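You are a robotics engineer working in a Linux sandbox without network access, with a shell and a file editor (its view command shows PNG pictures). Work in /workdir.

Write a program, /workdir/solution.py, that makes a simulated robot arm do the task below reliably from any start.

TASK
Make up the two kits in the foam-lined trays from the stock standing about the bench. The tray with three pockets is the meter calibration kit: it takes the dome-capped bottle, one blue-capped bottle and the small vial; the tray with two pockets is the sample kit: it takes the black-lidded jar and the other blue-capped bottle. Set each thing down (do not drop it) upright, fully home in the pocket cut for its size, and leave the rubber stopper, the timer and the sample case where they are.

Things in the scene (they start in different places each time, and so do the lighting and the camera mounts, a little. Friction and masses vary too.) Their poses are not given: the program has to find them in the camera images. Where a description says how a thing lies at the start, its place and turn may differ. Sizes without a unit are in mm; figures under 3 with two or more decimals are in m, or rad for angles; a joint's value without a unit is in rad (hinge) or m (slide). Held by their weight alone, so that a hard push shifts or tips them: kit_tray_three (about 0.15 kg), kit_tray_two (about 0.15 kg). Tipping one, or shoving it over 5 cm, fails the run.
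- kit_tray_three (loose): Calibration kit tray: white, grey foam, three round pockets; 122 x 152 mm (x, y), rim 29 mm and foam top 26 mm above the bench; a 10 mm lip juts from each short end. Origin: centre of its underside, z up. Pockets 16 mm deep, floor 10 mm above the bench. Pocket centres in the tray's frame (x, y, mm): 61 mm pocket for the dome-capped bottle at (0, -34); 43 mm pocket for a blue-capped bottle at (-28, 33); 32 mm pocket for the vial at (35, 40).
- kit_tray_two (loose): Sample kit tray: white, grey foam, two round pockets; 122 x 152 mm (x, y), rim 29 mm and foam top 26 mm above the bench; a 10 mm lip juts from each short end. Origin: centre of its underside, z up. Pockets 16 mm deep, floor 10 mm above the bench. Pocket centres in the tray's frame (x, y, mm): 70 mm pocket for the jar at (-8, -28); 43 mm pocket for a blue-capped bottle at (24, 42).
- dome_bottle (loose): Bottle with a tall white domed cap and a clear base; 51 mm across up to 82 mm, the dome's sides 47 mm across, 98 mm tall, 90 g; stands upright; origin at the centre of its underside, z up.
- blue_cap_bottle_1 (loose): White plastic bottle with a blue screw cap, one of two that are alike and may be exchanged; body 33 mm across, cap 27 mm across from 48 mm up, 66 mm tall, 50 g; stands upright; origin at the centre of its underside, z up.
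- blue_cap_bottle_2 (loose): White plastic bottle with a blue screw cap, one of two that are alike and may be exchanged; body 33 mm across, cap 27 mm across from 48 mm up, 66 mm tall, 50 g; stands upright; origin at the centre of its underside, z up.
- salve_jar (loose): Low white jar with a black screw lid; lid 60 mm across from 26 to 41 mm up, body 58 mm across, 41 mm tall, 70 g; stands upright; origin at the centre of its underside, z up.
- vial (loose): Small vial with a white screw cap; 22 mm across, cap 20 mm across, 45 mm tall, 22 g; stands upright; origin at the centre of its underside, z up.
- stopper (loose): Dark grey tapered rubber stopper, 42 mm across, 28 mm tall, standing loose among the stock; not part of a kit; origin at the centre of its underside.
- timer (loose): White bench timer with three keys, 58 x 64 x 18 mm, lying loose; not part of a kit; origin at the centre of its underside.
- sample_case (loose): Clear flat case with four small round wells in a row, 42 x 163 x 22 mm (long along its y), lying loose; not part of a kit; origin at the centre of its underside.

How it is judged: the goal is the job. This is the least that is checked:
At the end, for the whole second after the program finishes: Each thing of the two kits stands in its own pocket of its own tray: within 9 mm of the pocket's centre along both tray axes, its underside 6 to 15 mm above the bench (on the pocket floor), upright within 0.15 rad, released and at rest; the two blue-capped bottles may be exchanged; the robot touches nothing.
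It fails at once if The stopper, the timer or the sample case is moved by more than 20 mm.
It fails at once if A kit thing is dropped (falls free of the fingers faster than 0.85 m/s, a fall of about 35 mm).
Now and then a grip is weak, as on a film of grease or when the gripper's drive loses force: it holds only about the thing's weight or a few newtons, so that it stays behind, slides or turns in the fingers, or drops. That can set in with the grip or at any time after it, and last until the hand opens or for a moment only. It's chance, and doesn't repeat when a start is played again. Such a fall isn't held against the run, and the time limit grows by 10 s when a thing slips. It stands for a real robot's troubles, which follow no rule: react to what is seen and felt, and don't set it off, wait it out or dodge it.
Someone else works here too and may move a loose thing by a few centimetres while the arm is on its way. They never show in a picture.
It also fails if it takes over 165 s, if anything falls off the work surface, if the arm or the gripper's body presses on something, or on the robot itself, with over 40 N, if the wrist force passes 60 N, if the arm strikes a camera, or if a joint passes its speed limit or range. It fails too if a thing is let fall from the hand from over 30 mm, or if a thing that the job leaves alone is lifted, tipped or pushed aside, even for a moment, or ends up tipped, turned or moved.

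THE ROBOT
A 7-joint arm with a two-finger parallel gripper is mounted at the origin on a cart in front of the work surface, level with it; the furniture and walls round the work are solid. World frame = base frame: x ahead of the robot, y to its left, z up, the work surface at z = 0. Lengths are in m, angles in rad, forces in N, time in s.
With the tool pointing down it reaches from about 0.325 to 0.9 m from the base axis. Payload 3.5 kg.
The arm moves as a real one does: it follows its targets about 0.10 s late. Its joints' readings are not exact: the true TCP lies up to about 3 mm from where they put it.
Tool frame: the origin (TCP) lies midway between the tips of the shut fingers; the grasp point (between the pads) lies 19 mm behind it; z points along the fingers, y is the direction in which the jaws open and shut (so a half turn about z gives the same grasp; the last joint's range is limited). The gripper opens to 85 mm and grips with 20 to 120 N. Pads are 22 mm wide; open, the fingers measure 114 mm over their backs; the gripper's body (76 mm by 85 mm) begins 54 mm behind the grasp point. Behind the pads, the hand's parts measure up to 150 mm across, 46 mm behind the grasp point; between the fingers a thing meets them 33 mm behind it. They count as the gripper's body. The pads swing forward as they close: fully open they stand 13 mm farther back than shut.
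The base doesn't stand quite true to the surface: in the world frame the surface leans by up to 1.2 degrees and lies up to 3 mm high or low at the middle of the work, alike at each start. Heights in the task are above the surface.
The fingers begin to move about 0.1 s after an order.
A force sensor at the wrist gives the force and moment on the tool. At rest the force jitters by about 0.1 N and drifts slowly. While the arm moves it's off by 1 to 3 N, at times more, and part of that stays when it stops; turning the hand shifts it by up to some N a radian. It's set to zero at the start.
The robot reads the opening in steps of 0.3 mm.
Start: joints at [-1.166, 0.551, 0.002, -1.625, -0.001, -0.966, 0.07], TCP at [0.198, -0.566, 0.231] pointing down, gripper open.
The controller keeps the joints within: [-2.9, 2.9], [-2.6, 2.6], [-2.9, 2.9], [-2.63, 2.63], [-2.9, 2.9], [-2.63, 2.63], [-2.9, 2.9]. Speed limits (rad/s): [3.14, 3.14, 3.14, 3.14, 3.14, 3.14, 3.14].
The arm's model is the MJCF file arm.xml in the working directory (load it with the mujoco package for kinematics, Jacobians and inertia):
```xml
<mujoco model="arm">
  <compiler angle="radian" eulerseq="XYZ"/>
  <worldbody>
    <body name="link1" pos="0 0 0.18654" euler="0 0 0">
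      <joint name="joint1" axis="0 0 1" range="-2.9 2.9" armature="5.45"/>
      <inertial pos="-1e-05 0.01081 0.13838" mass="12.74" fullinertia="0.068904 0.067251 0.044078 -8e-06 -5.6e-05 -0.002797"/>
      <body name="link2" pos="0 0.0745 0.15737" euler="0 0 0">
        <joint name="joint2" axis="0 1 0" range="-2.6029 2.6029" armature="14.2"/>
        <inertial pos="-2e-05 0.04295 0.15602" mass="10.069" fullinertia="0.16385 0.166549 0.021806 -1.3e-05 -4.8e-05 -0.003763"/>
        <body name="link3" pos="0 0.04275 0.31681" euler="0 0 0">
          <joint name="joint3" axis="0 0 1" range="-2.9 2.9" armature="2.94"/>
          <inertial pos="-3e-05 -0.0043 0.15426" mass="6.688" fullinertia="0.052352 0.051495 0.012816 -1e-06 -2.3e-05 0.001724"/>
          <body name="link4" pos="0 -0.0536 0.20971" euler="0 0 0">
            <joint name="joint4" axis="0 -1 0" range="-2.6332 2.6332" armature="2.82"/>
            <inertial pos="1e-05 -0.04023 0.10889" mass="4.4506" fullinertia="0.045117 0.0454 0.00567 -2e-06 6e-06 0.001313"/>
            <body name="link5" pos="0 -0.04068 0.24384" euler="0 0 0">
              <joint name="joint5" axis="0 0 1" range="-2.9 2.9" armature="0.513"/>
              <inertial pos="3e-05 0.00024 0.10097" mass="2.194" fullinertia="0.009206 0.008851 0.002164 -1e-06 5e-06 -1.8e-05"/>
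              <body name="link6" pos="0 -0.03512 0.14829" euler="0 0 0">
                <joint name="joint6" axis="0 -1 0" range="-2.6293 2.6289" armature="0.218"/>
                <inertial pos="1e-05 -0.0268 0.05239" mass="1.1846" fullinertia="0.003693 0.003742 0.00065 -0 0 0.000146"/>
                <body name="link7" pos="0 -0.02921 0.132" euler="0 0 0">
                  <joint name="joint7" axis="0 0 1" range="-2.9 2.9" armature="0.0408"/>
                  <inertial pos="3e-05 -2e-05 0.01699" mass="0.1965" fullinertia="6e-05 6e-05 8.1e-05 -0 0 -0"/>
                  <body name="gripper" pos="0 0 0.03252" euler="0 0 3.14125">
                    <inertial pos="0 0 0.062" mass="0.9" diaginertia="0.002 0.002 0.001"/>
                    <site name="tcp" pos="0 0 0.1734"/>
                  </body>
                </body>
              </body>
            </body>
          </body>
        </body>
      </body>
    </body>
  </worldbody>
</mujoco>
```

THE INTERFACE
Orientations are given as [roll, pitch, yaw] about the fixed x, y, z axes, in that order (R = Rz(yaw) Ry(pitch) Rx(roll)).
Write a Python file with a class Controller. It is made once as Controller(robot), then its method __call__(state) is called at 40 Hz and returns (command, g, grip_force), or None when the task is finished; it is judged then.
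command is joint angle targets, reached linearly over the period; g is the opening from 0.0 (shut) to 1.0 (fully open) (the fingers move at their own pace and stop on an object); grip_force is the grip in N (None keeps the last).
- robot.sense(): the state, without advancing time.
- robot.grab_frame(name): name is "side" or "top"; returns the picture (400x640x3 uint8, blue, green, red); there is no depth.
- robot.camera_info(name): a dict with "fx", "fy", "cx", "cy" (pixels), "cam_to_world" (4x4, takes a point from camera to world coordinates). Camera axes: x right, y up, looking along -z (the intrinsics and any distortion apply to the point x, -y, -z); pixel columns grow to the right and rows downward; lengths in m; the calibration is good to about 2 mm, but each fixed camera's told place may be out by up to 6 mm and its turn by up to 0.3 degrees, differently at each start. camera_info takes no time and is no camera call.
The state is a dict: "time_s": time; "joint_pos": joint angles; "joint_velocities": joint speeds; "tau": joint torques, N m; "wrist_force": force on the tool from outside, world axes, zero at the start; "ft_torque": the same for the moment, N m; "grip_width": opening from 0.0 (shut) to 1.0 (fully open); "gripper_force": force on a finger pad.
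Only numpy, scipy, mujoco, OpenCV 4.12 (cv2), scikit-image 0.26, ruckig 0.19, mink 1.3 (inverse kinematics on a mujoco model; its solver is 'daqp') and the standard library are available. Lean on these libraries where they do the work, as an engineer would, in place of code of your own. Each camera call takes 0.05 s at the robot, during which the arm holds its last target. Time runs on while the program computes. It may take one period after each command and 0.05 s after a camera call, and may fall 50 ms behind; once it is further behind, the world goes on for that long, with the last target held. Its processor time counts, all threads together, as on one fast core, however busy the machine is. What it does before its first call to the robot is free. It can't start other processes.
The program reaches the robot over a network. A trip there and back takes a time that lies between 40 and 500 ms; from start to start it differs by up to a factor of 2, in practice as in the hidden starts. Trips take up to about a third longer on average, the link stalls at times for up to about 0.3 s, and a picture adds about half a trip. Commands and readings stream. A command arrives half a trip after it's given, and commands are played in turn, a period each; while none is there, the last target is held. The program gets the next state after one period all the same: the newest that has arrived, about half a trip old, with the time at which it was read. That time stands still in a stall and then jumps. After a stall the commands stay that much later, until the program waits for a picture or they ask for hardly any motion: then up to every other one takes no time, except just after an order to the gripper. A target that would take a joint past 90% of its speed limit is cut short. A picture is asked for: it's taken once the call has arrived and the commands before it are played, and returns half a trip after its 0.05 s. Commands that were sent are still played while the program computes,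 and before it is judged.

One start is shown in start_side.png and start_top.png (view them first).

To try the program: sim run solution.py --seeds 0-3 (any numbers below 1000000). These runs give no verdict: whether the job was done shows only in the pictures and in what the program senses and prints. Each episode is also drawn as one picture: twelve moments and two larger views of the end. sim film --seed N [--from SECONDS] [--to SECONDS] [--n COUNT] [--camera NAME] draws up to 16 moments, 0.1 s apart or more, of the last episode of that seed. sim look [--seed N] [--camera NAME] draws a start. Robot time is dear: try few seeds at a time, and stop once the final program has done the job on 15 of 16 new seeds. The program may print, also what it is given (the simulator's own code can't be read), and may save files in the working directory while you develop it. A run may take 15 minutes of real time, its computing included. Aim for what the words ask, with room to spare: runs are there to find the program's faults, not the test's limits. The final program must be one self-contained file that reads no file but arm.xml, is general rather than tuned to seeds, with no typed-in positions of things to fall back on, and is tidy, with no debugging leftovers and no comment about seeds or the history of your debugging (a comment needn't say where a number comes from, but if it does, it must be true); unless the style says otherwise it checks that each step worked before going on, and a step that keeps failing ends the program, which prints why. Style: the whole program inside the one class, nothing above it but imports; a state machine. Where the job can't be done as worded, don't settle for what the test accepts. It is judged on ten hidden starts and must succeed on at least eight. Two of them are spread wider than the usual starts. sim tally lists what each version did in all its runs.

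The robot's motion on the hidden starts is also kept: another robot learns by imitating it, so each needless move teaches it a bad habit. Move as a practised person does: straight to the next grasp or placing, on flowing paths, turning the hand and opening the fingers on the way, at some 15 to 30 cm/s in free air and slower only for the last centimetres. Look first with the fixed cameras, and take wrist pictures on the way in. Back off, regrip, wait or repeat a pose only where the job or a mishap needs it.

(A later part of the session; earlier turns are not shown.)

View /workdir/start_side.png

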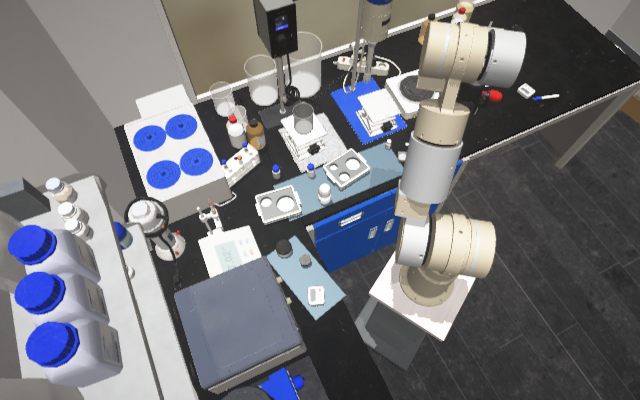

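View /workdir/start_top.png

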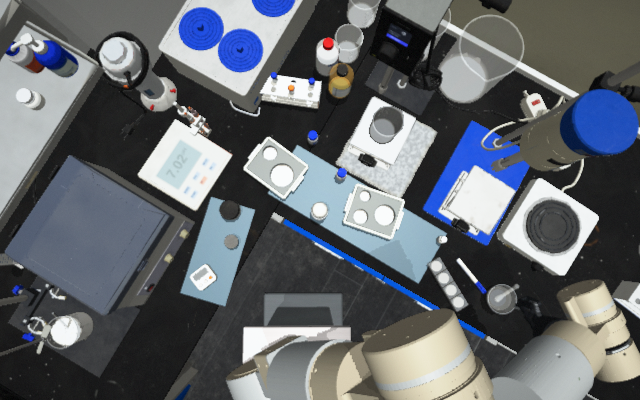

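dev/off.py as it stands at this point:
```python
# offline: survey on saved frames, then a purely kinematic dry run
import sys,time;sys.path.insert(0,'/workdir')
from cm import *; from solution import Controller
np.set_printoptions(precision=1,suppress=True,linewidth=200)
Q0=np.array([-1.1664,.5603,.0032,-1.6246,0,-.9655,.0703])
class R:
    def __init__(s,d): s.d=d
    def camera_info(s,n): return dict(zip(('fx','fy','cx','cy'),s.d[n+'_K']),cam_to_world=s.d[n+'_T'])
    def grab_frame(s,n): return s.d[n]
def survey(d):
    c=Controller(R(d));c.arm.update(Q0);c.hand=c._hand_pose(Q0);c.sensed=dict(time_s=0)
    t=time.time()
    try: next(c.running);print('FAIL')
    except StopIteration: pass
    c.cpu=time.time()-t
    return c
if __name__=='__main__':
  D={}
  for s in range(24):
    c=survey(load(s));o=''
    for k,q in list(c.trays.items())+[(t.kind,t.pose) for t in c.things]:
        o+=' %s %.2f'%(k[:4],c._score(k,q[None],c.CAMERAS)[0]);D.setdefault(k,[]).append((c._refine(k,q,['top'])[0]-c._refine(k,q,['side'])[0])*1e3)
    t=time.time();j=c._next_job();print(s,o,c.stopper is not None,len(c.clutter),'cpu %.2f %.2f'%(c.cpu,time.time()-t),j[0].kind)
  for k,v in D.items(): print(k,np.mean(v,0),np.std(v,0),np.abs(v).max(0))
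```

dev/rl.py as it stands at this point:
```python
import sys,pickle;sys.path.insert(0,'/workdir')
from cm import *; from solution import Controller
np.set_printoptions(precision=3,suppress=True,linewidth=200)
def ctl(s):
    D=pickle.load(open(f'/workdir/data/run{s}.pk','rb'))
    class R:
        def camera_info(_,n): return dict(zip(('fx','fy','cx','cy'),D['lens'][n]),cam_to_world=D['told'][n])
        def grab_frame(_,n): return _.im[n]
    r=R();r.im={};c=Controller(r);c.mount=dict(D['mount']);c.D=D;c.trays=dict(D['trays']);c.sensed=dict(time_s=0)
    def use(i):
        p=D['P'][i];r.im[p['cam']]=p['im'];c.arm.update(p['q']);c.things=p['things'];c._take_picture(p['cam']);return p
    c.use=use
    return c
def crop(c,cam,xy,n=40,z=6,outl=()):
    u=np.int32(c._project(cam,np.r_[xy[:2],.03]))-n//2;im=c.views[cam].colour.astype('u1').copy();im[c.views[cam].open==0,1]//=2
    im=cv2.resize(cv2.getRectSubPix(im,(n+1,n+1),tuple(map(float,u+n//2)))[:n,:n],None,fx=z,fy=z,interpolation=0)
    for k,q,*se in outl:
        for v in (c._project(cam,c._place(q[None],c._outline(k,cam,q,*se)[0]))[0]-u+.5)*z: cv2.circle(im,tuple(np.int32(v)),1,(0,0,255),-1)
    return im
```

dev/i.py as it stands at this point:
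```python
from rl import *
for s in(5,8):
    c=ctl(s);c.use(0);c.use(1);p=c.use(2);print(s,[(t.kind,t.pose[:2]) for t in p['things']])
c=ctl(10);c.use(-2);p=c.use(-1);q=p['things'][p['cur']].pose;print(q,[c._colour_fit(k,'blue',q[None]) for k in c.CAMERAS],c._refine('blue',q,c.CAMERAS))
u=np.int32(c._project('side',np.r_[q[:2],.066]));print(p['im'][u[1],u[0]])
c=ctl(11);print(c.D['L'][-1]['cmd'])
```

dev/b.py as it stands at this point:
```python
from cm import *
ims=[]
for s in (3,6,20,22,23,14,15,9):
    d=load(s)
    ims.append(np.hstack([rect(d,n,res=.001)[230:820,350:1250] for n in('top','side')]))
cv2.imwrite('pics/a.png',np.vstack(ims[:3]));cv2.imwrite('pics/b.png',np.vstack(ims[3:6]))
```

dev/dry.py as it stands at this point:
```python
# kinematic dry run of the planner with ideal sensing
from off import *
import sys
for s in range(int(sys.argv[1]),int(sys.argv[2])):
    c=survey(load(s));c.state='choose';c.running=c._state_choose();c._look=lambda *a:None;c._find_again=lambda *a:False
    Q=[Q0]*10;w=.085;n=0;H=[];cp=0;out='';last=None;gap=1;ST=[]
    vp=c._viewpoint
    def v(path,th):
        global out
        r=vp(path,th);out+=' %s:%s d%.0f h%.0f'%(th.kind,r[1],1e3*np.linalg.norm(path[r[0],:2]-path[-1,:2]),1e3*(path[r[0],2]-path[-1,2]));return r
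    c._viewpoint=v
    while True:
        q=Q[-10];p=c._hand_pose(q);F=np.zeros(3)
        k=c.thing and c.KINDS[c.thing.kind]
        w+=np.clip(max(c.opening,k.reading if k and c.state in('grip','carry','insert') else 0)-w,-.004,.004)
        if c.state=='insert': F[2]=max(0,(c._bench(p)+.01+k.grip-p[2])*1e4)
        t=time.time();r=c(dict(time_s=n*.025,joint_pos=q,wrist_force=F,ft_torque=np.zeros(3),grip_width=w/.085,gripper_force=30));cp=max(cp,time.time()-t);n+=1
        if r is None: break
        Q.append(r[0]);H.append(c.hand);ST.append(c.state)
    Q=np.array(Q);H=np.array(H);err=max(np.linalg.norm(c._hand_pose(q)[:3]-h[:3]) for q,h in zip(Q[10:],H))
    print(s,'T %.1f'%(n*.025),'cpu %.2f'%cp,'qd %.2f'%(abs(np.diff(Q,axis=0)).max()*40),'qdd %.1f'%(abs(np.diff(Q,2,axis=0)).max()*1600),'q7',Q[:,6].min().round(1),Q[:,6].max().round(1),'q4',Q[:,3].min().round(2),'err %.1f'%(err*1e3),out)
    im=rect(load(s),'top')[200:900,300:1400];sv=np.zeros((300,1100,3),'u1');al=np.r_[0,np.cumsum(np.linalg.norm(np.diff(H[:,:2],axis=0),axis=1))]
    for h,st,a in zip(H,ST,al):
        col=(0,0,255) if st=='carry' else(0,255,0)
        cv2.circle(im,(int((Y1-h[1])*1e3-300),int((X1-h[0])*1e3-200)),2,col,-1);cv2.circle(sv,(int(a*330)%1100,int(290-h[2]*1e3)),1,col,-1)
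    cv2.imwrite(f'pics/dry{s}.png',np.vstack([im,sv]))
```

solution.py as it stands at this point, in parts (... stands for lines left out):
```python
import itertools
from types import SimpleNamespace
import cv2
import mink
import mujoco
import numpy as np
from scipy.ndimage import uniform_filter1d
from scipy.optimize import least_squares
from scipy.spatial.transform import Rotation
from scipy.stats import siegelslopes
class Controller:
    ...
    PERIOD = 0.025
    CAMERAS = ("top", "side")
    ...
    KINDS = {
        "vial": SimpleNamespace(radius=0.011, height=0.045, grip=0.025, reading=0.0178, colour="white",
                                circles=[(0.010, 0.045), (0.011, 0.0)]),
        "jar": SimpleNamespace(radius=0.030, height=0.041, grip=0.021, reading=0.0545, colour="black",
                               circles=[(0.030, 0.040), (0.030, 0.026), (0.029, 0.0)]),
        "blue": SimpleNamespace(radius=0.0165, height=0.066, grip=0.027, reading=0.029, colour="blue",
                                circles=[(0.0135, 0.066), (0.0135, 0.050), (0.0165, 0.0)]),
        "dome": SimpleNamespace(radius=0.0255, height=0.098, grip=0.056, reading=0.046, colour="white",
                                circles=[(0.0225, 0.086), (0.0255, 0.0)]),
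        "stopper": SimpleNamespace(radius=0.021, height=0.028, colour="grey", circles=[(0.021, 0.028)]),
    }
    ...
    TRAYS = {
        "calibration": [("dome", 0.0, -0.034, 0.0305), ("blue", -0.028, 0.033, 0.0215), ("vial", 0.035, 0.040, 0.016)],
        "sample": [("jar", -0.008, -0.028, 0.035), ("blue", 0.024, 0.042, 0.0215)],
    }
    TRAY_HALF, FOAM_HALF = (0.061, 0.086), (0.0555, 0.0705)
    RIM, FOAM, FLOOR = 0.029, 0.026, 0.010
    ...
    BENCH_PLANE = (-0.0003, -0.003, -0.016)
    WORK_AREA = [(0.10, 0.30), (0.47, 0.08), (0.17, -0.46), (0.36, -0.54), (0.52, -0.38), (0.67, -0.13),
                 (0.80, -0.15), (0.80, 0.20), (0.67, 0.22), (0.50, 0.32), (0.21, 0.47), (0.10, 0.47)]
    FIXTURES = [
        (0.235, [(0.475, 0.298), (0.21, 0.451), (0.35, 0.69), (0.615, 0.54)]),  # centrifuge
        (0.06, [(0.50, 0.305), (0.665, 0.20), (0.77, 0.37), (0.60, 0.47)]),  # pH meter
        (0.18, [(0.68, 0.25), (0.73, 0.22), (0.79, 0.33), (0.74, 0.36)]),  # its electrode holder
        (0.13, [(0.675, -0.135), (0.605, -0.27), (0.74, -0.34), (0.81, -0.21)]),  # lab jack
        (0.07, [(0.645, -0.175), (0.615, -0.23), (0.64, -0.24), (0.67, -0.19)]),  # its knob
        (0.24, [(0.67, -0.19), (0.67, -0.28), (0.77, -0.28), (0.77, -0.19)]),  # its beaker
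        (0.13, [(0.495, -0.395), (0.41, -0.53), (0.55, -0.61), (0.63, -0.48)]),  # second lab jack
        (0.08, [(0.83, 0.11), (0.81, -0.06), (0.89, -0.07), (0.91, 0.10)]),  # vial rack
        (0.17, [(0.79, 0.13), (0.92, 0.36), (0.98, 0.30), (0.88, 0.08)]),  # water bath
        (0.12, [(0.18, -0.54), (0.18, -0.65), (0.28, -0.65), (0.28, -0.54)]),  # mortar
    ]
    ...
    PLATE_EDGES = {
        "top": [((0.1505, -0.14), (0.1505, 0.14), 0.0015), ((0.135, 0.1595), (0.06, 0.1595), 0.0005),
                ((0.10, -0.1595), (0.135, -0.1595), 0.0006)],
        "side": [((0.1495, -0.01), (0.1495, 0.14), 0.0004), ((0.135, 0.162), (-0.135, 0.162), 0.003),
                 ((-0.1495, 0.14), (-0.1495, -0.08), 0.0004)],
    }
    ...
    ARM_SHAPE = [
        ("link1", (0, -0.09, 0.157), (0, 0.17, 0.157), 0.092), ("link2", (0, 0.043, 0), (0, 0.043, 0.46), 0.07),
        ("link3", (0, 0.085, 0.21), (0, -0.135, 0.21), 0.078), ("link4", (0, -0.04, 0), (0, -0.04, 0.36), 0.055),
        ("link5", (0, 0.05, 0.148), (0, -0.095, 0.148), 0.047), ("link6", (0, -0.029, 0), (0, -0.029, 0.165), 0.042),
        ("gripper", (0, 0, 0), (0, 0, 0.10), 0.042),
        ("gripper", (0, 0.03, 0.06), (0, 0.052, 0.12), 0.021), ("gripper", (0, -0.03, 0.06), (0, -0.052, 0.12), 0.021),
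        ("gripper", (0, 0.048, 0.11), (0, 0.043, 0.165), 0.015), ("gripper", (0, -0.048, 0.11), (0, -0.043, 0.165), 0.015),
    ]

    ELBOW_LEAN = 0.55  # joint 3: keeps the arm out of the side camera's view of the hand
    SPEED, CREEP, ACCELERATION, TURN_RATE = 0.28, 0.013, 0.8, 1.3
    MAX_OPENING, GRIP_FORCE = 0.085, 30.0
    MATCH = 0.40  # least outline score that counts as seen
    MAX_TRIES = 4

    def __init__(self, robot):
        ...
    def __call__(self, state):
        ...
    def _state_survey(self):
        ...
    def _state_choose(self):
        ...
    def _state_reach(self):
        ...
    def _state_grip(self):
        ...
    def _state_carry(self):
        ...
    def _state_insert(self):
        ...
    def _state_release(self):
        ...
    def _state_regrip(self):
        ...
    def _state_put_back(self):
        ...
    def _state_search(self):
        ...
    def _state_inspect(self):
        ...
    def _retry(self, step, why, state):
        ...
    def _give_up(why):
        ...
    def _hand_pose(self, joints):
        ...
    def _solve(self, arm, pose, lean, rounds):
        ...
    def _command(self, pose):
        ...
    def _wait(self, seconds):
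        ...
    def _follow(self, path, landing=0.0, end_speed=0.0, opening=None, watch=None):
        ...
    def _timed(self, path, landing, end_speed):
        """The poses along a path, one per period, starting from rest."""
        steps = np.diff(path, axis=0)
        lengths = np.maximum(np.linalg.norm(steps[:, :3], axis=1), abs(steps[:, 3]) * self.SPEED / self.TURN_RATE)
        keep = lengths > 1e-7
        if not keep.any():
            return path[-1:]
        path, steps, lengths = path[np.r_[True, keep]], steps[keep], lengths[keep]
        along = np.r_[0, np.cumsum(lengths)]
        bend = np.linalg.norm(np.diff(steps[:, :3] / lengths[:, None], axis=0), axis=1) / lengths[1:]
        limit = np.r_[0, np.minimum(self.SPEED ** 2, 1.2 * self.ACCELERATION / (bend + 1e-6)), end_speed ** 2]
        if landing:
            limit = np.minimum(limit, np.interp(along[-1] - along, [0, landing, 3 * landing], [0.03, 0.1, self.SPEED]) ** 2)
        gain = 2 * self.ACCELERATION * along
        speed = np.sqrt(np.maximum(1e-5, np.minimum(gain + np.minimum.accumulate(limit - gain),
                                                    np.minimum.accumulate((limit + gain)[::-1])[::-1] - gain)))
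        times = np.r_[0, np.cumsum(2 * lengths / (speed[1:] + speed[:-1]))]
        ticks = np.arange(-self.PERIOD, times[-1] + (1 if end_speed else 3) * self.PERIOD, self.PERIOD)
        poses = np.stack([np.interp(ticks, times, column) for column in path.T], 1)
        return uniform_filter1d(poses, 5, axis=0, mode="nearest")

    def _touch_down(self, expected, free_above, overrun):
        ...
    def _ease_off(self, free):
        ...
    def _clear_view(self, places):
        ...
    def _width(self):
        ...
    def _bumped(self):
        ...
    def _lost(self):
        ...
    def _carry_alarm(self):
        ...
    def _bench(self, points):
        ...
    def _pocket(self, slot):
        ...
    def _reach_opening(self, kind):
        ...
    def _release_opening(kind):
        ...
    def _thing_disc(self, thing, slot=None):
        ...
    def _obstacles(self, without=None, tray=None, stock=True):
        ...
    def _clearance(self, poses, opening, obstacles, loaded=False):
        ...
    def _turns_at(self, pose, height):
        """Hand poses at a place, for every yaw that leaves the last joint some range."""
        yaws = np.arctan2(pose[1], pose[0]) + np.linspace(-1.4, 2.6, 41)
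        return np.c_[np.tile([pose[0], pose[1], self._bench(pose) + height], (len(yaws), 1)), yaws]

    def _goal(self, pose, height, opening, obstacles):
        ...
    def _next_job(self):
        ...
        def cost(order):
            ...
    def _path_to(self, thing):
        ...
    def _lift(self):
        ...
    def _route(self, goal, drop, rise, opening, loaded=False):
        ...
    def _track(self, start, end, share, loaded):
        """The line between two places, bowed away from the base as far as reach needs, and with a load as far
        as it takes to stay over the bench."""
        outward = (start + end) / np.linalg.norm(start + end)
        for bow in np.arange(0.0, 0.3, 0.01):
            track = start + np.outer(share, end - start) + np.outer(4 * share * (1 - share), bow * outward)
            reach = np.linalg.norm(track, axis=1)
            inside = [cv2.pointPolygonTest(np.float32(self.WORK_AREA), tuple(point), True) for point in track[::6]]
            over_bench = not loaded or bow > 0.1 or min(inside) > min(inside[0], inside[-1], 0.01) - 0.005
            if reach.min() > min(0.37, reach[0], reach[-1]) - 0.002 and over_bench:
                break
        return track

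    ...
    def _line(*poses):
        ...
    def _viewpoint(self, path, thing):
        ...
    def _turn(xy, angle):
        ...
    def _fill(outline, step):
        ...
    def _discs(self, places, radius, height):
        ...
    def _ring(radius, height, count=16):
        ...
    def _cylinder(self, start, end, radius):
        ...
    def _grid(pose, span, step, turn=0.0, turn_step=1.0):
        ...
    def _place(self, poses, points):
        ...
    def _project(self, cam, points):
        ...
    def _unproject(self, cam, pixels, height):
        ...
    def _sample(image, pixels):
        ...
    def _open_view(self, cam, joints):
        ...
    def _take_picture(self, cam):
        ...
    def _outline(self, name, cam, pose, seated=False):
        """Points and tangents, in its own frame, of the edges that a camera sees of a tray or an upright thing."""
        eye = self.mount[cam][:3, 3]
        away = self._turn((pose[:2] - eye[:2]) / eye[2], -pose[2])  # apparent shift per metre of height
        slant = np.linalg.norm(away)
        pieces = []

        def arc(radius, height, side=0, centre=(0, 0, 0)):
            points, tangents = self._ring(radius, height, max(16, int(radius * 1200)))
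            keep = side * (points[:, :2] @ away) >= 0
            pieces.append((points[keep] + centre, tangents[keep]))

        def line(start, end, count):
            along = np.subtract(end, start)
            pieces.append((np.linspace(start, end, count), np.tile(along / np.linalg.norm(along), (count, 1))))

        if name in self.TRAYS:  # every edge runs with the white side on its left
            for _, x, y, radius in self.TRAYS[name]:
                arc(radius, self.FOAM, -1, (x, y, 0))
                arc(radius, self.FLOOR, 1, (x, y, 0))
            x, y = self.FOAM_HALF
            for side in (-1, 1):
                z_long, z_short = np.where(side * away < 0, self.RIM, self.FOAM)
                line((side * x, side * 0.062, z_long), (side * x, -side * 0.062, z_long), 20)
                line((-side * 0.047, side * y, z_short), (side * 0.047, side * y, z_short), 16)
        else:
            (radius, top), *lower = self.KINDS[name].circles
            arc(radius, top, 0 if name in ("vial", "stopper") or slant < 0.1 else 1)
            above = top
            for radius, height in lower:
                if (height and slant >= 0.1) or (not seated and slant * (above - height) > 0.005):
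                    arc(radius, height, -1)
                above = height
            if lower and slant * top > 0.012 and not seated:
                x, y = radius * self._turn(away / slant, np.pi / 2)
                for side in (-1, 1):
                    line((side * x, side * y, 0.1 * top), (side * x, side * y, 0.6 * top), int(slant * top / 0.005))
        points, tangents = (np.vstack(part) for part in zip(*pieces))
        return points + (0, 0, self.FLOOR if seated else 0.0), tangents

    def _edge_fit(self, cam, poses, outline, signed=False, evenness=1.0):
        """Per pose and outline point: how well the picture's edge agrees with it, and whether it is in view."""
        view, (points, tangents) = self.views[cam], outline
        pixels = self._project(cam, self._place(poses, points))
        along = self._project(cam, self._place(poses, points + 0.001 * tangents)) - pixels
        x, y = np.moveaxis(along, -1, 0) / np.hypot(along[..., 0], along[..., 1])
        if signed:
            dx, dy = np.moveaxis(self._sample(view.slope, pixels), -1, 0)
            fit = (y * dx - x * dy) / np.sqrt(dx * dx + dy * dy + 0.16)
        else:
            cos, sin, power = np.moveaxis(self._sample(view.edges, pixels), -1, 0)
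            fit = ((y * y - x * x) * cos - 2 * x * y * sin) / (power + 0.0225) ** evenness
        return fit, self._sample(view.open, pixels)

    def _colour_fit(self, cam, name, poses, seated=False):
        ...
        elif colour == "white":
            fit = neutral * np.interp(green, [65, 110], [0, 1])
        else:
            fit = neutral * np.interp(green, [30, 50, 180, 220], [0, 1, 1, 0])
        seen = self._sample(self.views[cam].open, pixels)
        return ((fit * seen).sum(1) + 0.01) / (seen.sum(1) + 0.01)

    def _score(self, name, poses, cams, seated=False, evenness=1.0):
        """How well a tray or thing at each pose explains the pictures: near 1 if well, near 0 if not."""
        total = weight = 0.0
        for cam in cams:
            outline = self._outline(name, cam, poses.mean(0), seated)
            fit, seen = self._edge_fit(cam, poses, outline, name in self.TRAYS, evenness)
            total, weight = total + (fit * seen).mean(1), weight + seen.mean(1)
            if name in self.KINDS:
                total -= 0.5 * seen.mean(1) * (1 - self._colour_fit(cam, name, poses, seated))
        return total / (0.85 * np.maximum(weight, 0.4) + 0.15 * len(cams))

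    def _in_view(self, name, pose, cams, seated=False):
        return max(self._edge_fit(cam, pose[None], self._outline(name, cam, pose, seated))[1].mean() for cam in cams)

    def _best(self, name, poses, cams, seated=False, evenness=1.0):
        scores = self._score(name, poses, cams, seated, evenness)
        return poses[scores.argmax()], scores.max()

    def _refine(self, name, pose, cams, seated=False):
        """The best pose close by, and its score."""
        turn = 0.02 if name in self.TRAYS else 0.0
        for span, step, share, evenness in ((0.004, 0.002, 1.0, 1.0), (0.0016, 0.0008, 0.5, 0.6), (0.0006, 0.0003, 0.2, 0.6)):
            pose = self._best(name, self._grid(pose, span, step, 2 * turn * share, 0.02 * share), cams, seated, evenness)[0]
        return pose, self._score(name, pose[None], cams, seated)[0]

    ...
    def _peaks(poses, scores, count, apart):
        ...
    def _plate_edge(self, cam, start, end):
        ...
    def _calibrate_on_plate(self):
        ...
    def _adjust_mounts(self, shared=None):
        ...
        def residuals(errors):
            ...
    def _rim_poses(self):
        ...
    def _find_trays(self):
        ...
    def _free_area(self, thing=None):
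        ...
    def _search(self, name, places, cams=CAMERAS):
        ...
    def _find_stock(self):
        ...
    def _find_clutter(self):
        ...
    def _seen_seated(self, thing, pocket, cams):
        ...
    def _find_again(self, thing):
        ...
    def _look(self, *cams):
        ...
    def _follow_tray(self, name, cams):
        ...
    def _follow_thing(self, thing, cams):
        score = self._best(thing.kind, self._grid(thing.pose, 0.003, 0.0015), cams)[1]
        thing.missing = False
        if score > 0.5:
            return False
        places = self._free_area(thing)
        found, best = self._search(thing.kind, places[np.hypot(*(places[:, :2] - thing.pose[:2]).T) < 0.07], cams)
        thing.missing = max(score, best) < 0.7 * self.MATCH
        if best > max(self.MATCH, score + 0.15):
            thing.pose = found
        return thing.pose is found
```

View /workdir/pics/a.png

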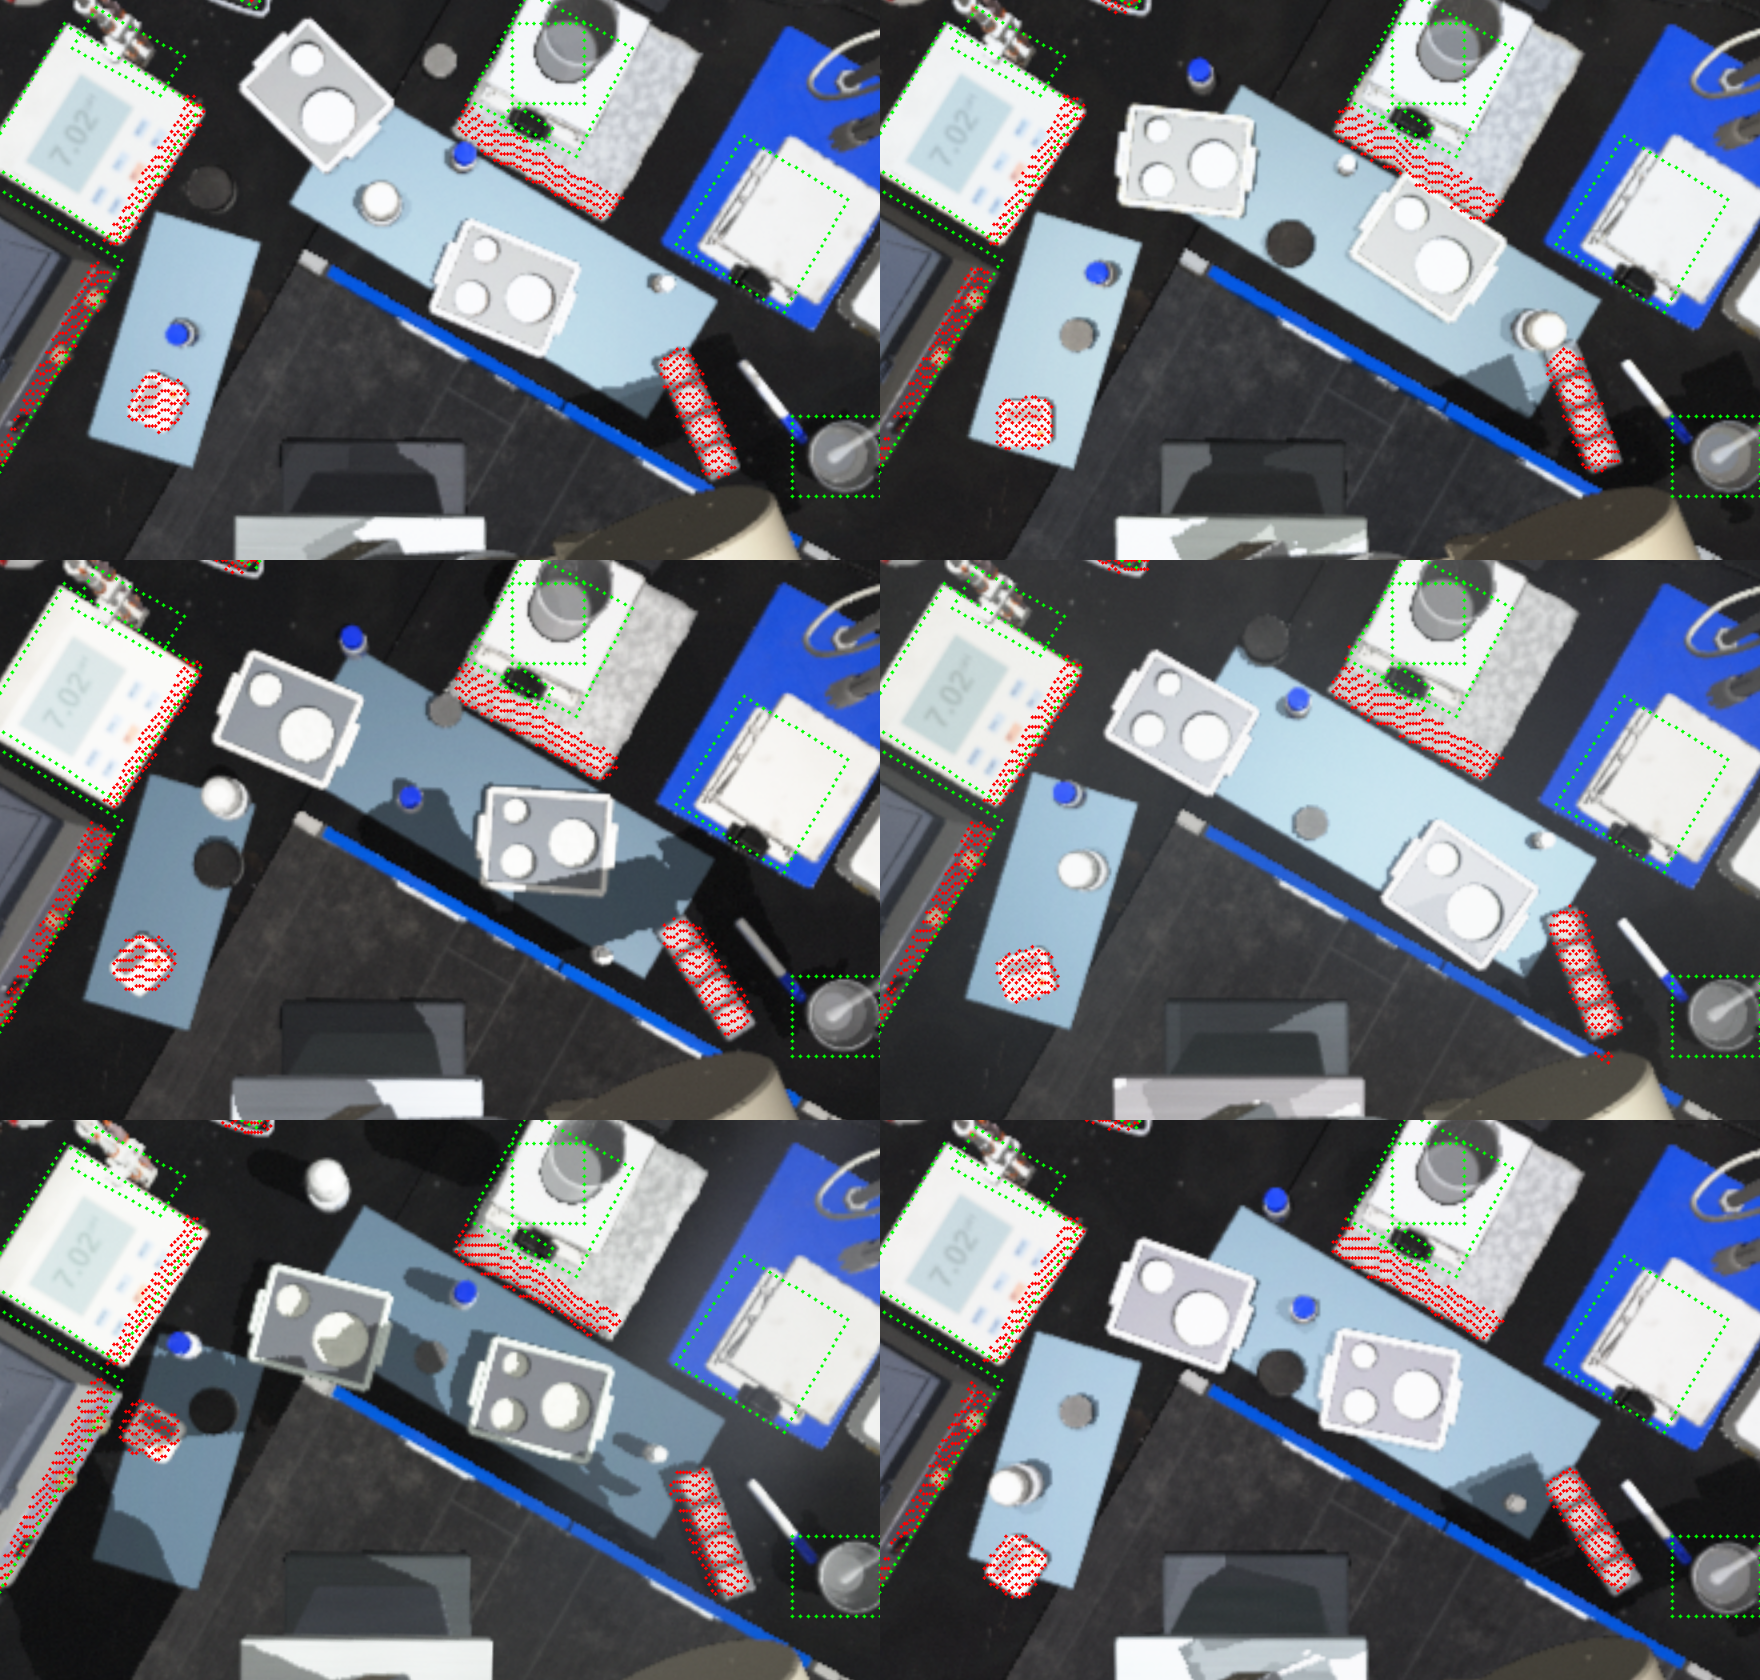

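```bash
cd /workdir; cat > dev/i.py <<'E'
from off import *; from rl import crop
rows=[]
for s,k in((1,'jar'),(5,'jar'),(9,'jar'),(19,'jar'),(13,'dome'),(5,'dome')):
    c=survey(load(s));t=[t for t in c.things if t.kind==k][0];a=c._free_area(t);a=a[np.linalg.norm(a[:,:2]-t.pose[:2],axis=1)>.02]
    q,sc=c._search(k,a);print(s,k,t.pose*1e3,q*1e3,sc)
    rows.append(np.vstack([crop(c,cam,p,40,7,[(k,p)]) for p in(t.pose,q) for cam in c.CAMERAS]))
cv2.imwrite('pics/a.png',np.hstack(rows))
for s in range(24):
    c=survey(load(s));c.cluttered[:]=False;t=c.things[2];c.things=c.things[:3];c.stopper=None;a=c._free_area(t);a=a[np.linalg.norm(a[:,:2]-t.pose[:2],axis=1)>.04]
    print('%.2f/%.2f'%(c._score('dome',t.pose[None],c.CAMERAS)[0],c._search('dome',a)[1]),end=' ')
E
OMP_NUM_THREADS=1 python dev/i.py
python - <<'E'
s=open('/workdir/solution.py').read()
s=s.replace('''        lengths = np.maximum(np.linalg.norm(steps[:, :3], axis=1), abs(steps[:, 3]) * self.SPEED / self.TURN_RATE)''','''        wrist_turns = abs(np.diff(path[:, 3] - np.arctan2(path[:, 1], path[:, 0])))
        lengths = np.maximum(np.linalg.norm(steps[:, :3], axis=1), wrist_turns * self.SPEED / self.TURN_RATE)''').replace("0.8, 1.3","0.8, 1.6")
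open('/workdir/solution.py','w').write(s)
E
sed -i "s/gripper_force=30)/gripper_force=30*(k is not None and w<k.reading+.001))/" dev/dry.py; OMP_NUM_THREADS=1 python dev/dry.py 8 16
```

View /workdir/pics/a.png

```text
1 jar [598.3 -74.    0. ] [594.2 -70.2   0. ] 0.8338706493377686
5 jar [562.8 185.7   0. ] [558.2 189.8   0. ] 0.6150121688842773
9 jar [540.8 -71.2   0. ] [534.2 -70.2   0. ] 0.8693280220031738
19 jar [ 394.3 -355.7    0. ] [ 392.9 -346.2    0. ] 0.6760067939758301
13 dome [376.  226.8   0. ] [378.4 218.2   0. ] 0.7025281190872192
5 dome [543.5 -27.8   0. ] [548.2 -18.2   0. ] 0.5810276865959167
0.87/0.37 0.78/0.53 0.90/0.48 0.64/0.35 0.74/0.30 0.76/0.27 0.65/0.58 0.65/0.52 0.69/0.51 0.94/0.31 0.84/0.55 0.90/0.52 0.78/0.55 0.87/0.42 0.84/0.35 0.73/0.56 0.74/0.33 0.60/0.39 0.66/0.41 0.66/0.31 0.97/0.44 0.69/0.43 0.76/0.40 0.93/0.57 Both kits are made up. Felt but not clearly seen in its pocket: blue, blue, dome, jar, vial.
8 T 36.8 cpu 0.06 qd 1.68 qdd 20.9 q7 -1.4 1.9 q4 -2.32 err 0.0  dome:side d1 h69 blue:side d5 h83 vial:side d1 h46 blue:side d28 h70 jar:side d3 h64
Both kits are made up. Felt but not clearly seen in its pocket: blue, blue, dome, jar, vial.
9 T 38.2 cpu 0.07 qd 1.66 qdd 21.0 q7 -2.2 2.1 q4 -2.44 err 0.0  vial:side d0 h45 jar:side d16 h58 blue:side d26 h70 blue:side d59 h80 dome:side d13 h67
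Both kits are made up. Felt but not clearly seen in its pocket: blue, blue, dome, jar, vial.
10 T 37.9 cpu 0.08 qd 2.18 qdd 20.9 q7 -1.8 0.5 q4 -2.5 err 0.0  vial:top d1 h46 blue:top d81 h74 dome:side d26 h74 blue:side d1 h64 jar:side d9 h64
Both kits are made up. Felt but not clearly seen in its pocket: blue, blue, dome, jar, vial.
11 T 38.8 cpu 0.07 qd 1.68 qdd 20.9 q7 -1.6 1.9 q4 -2.35 err 0.0  blue:side d1 h65 blue:side d6 h64 vial:side d47 h100 dome:side d29 h73 jar:side d3 h66
Both kits are made up. Felt but not clearly seen in its pocket: blue, blue, dome, jar, vial.
12 T 39.0 cpu 0.06 qd 2.66 qdd 20.9 q7 0.1 2.9 q4 -2.51 err 0.0  vial:side d0 h45 blue:side d4 h84 blue:side d7 h64 jar:side d39 h87 dome:side d26 h73
Both kits are made up. Felt but not clearly seen in its pocket: blue, blue, dome, jar, vial.
13 T 36.2 cpu 0.08 qd 1.71 qdd 20.9 q7 0.1 2.3 q4 -2.44 err 0.0  blue:side d1 h65 jar:side d25 h75 blue:side d23 h71 vial:side d1 h47 dome:side d33 h71
Both kits are made up. Felt but not clearly seen in its pocket: blue, blue, dome, jar, vial.
14 T 36.7 cpu 0.06 qd 2.12 qdd 21.0 q7 0.1 2.5 q4 -2.48 err 0.0  vial:side d0 h45 blue:side d7 h65 jar:side d23 h98 blue:side d6 h64 dome:side d25 h74
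Both kits are made up. Felt but not clearly seen in its pocket: blue, blue, dome, jar, vial.
15 T 38.2 cpu 0.06 qd 1.69 qdd 20.9 q7 0.1 2.3 q4 -2.4 err 0.0  vial:side d0 h45 blue:side d28 h70 dome:side d29 h73 blue:side d6 h83 jar:side d13 h61
```

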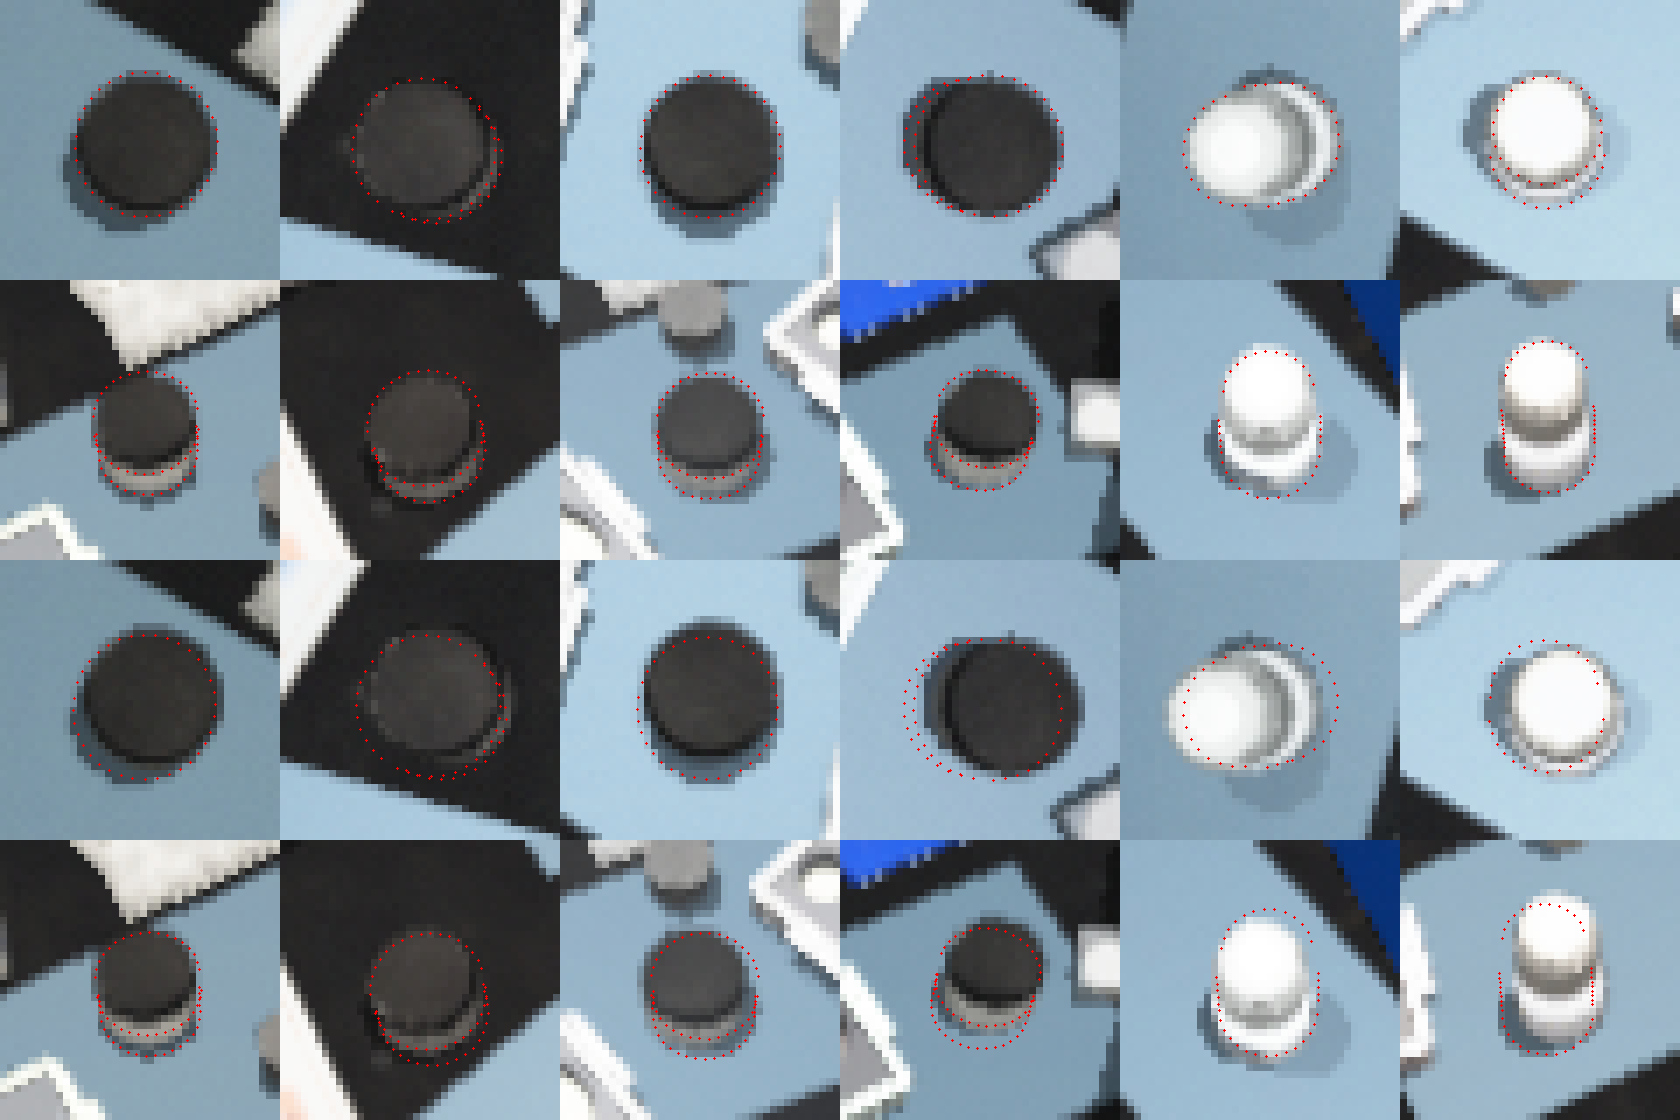

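```bash
cd /workdir; python - <<'E'
s=open('/workdir/solution.py').read()
def rep(a,b):
    global s
    assert a in s,a
    s=s.replace(a,b)
rep('''        turn = 0.02 if name in self.TRAYS else 0.0
        for span, step, share, evenness in ((0.004, 0.002, 1.0, 1.0), (0.0016, 0.0008, 0.5, 0.6), (0.0006, 0.0003, 0.2, 0.6)):
            pose = self._best(name, self._grid(pose, span, step, 2 * turn * share, 0.02 * share), cams, seated, evenness)[0]
        return pose, self._score(name, pose[None], cams, seated)[0]''','''        if name in self.TRAYS:
            grids = (0.004, 0.002, 0.04, 0.02), (0.0016, 0.0008, 0.01, 0.01), (0.0006, 0.0003, 0.004, 0.004)
        else:
            grids = (0.01, 0.002), (0.0016, 0.0008), (0.0006, 0.0003)
        for grid in grids:
            pose = self._best(name, self._grid(pose, *grid), cams, sharp=True)[0]
        return pose, self._score(name, pose[None], cams)[0]''')
rep("def _refine(self, name, pose, cams, seated=False)","def _refine(self, name, pose, cams)")
rep("evenness=1.0","sharp=False");rep("seated, evenness)","seated, sharp)");rep("self.TRAYS, evenness)","self.TRAYS, sharp)")
rep("** evenness","** (0.6 if sharp else 1.0)")
rep('''        score = self._best(thing.kind, self._grid(thing.pose, 0.003, 0.0015), cams)[1]
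        thing.missing = False
        if score > 0.5:
            return False
''','''        here = self._grid(thing.pose, 0.003, 0.0015)
        score, contrast = (self._best(thing.kind, here, cams, sharp=sharp)[1] for sharp in (False, True))
        nearby = self._best(thing.kind, self._grid(thing.pose, 0.02, 0.002), cams, sharp=True)[1]
        thing.missing = False
        if score > 0.5 and nearby < 1.2 * contrast:
            return False
''')
rep('''        if best > max(self.MATCH, score + 0.15):
            thing.pose = found''','''        if best > max(self.MATCH, score) and self._score(thing.kind, found[None], cams, sharp=True)[0] > 1.2 * contrast:
            thing.pose = found''')
rep("yaws = np.arctan2(pose[1], pose[0]) + np.linspace(-1.4, 2.6, 41)","yaws = np.arctan2(pose[1], pose[0]) + np.linspace(np.interp(np.hypot(*pose[:2]), [0.35, 0.55], [-0.7, -1.5]), 2.6, 41)")
rep("min(0.37, reach[0]","min(0.40, reach[0]")
rep("ELBOW_LEAN = 0.55","ELBOW_LEAN = 0.5")
open('/workdir/solution.py','w').write(s)
E
cat > dev/i.py <<'E'
from off import *; from rl import crop
rows=[]
for s in (6,7,10,12,15,23):
    c=survey(load(s));c.cluttered[:]=False;t=c.things[2];c.things=c.things[:3];c.stopper=None;a=c._free_area(t);a=a[np.linalg.norm(a[:,:2]-t.pose[:2],axis=1)>.04]
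    q,sc=c._search('dome',a);print(s,q*1e3,sc,c._score('dome',t.pose[None],c.CAMERAS))
    rows.append(np.vstack([crop(c,cam,p,40,7,[('dome',p)]) for p in(t.pose,q) for cam in c.CAMERAS]))
cv2.imwrite('pics/a.png',np.hstack(rows))
E
OMP_NUM_THREADS=1 python dev/i.py;OMP_NUM_THREADS=1 python dev/off.py | tail -6;  OMP_NUM_THREADS=1 python dev/dry.py 10 24 | grep -v Both | cut -c1-70
```

View /workdir/pics/a.png

```text
6 [252.8 302.9   0. ] 0.42092326283454895 [0.643]
7 [ 278.8 -440.3    0. ] 0.5109677107437798 [0.643]
10 [ 357.2 -332.8    0. ] 0.5152498483657837 [0.842]
12 [258.  317.5   0. ] 0.5279075503349304 [0.779]
15 [469.4 -87.1   0. ] 0.5572866201400757 [0.728]
23 [301.2 259.3   0. ] 0.5744376182556152 [0.933]
calibration [-0.  -0.1 -1.7] [0.4 0.2 5.8] [ 0.8  0.6 14. ]
sample [ 0.1  0.1 -4.1] [0.4 0.2 4.9] [ 0.6  0.3 14. ]
blue [-0.3  0.5  0. ] [1.2 1.1 0. ] [4.3 3.1 0. ]
dome [-0.7  1.4  0. ] [2.4 3.3 0. ] [5.6 8.3 0. ]
jar [-1.2 -0.2  0. ] [2.1 2.3 0. ] [7.8 5.  0. ]
vial [-0.7  1.9  0. ] [1.5 1.2 0. ] [3.9 4.3 0. ]
10 T 38.2 cpu 0.08 qd 2.31 qdd 20.9 q7 -1.9 0.5 q4 -2.48 err 0.0  vial
11 T 38.8 cpu 0.07 qd 1.67 qdd 20.9 q7 -1.7 1.9 q4 -2.34 err 0.0  blue
12 T 39.0 cpu 0.06 qd 2.82 qdd 20.9 q7 0.1 2.5 q4 -2.5 err 0.0  vial:s
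13 T 36.2 cpu 0.06 qd 1.69 qdd 20.9 q7 0.1 2.2 q4 -2.43 err 0.0  blue:
14 T 37.1 cpu 0.06 qd 2.12 qdd 21.0 q7 0.1 2.4 q4 -2.47 err 0.0  vial:
15 T 38.2 cpu 0.05 qd 1.66 qdd 20.9 q7 0.1 2.2 q4 -2.38 err 0.0  vial:
16 T 37.0 cpu 0.06 qd 1.74 qdd 20.9 q7 0.1 2.3 q4 -2.43 err 0.0  blue:
17 T 35.7 cpu 0.06 qd 1.53 qdd 21.0 q7 0.1 2.2 q4 -2.4 err 0.0  blue:s
18 T 38.4 cpu 0.07 qd 1.87 qdd 20.9 q7 -2.2 2.3 q4 -2.49 err 0.0  blue
19 T 36.7 cpu 0.06 qd 1.58 qdd 20.9 q7 0.1 2.1 q4 -2.35 err 0.0  jar:s
20 T 36.7 cpu 0.06 qd 1.67 qdd 20.9 q7 -2.1 2.1 q4 -2.36 err 0.0  vial
21 T 38.4 cpu 0.06 qd 1.71 qdd 21.0 q7 -1.6 2.2 q4 -2.35 err 0.0  blue
22 T 36.1 cpu 0.07 qd 1.56 qdd 21.0 q7 0.1 2.3 q4 -2.42 err 0.0  vial:
23 T 35.8 cpu 0.05 qd 1.71 qdd 21.0 q7 0.1 2.3 q4 -2.44 err 0.0  vial:
```

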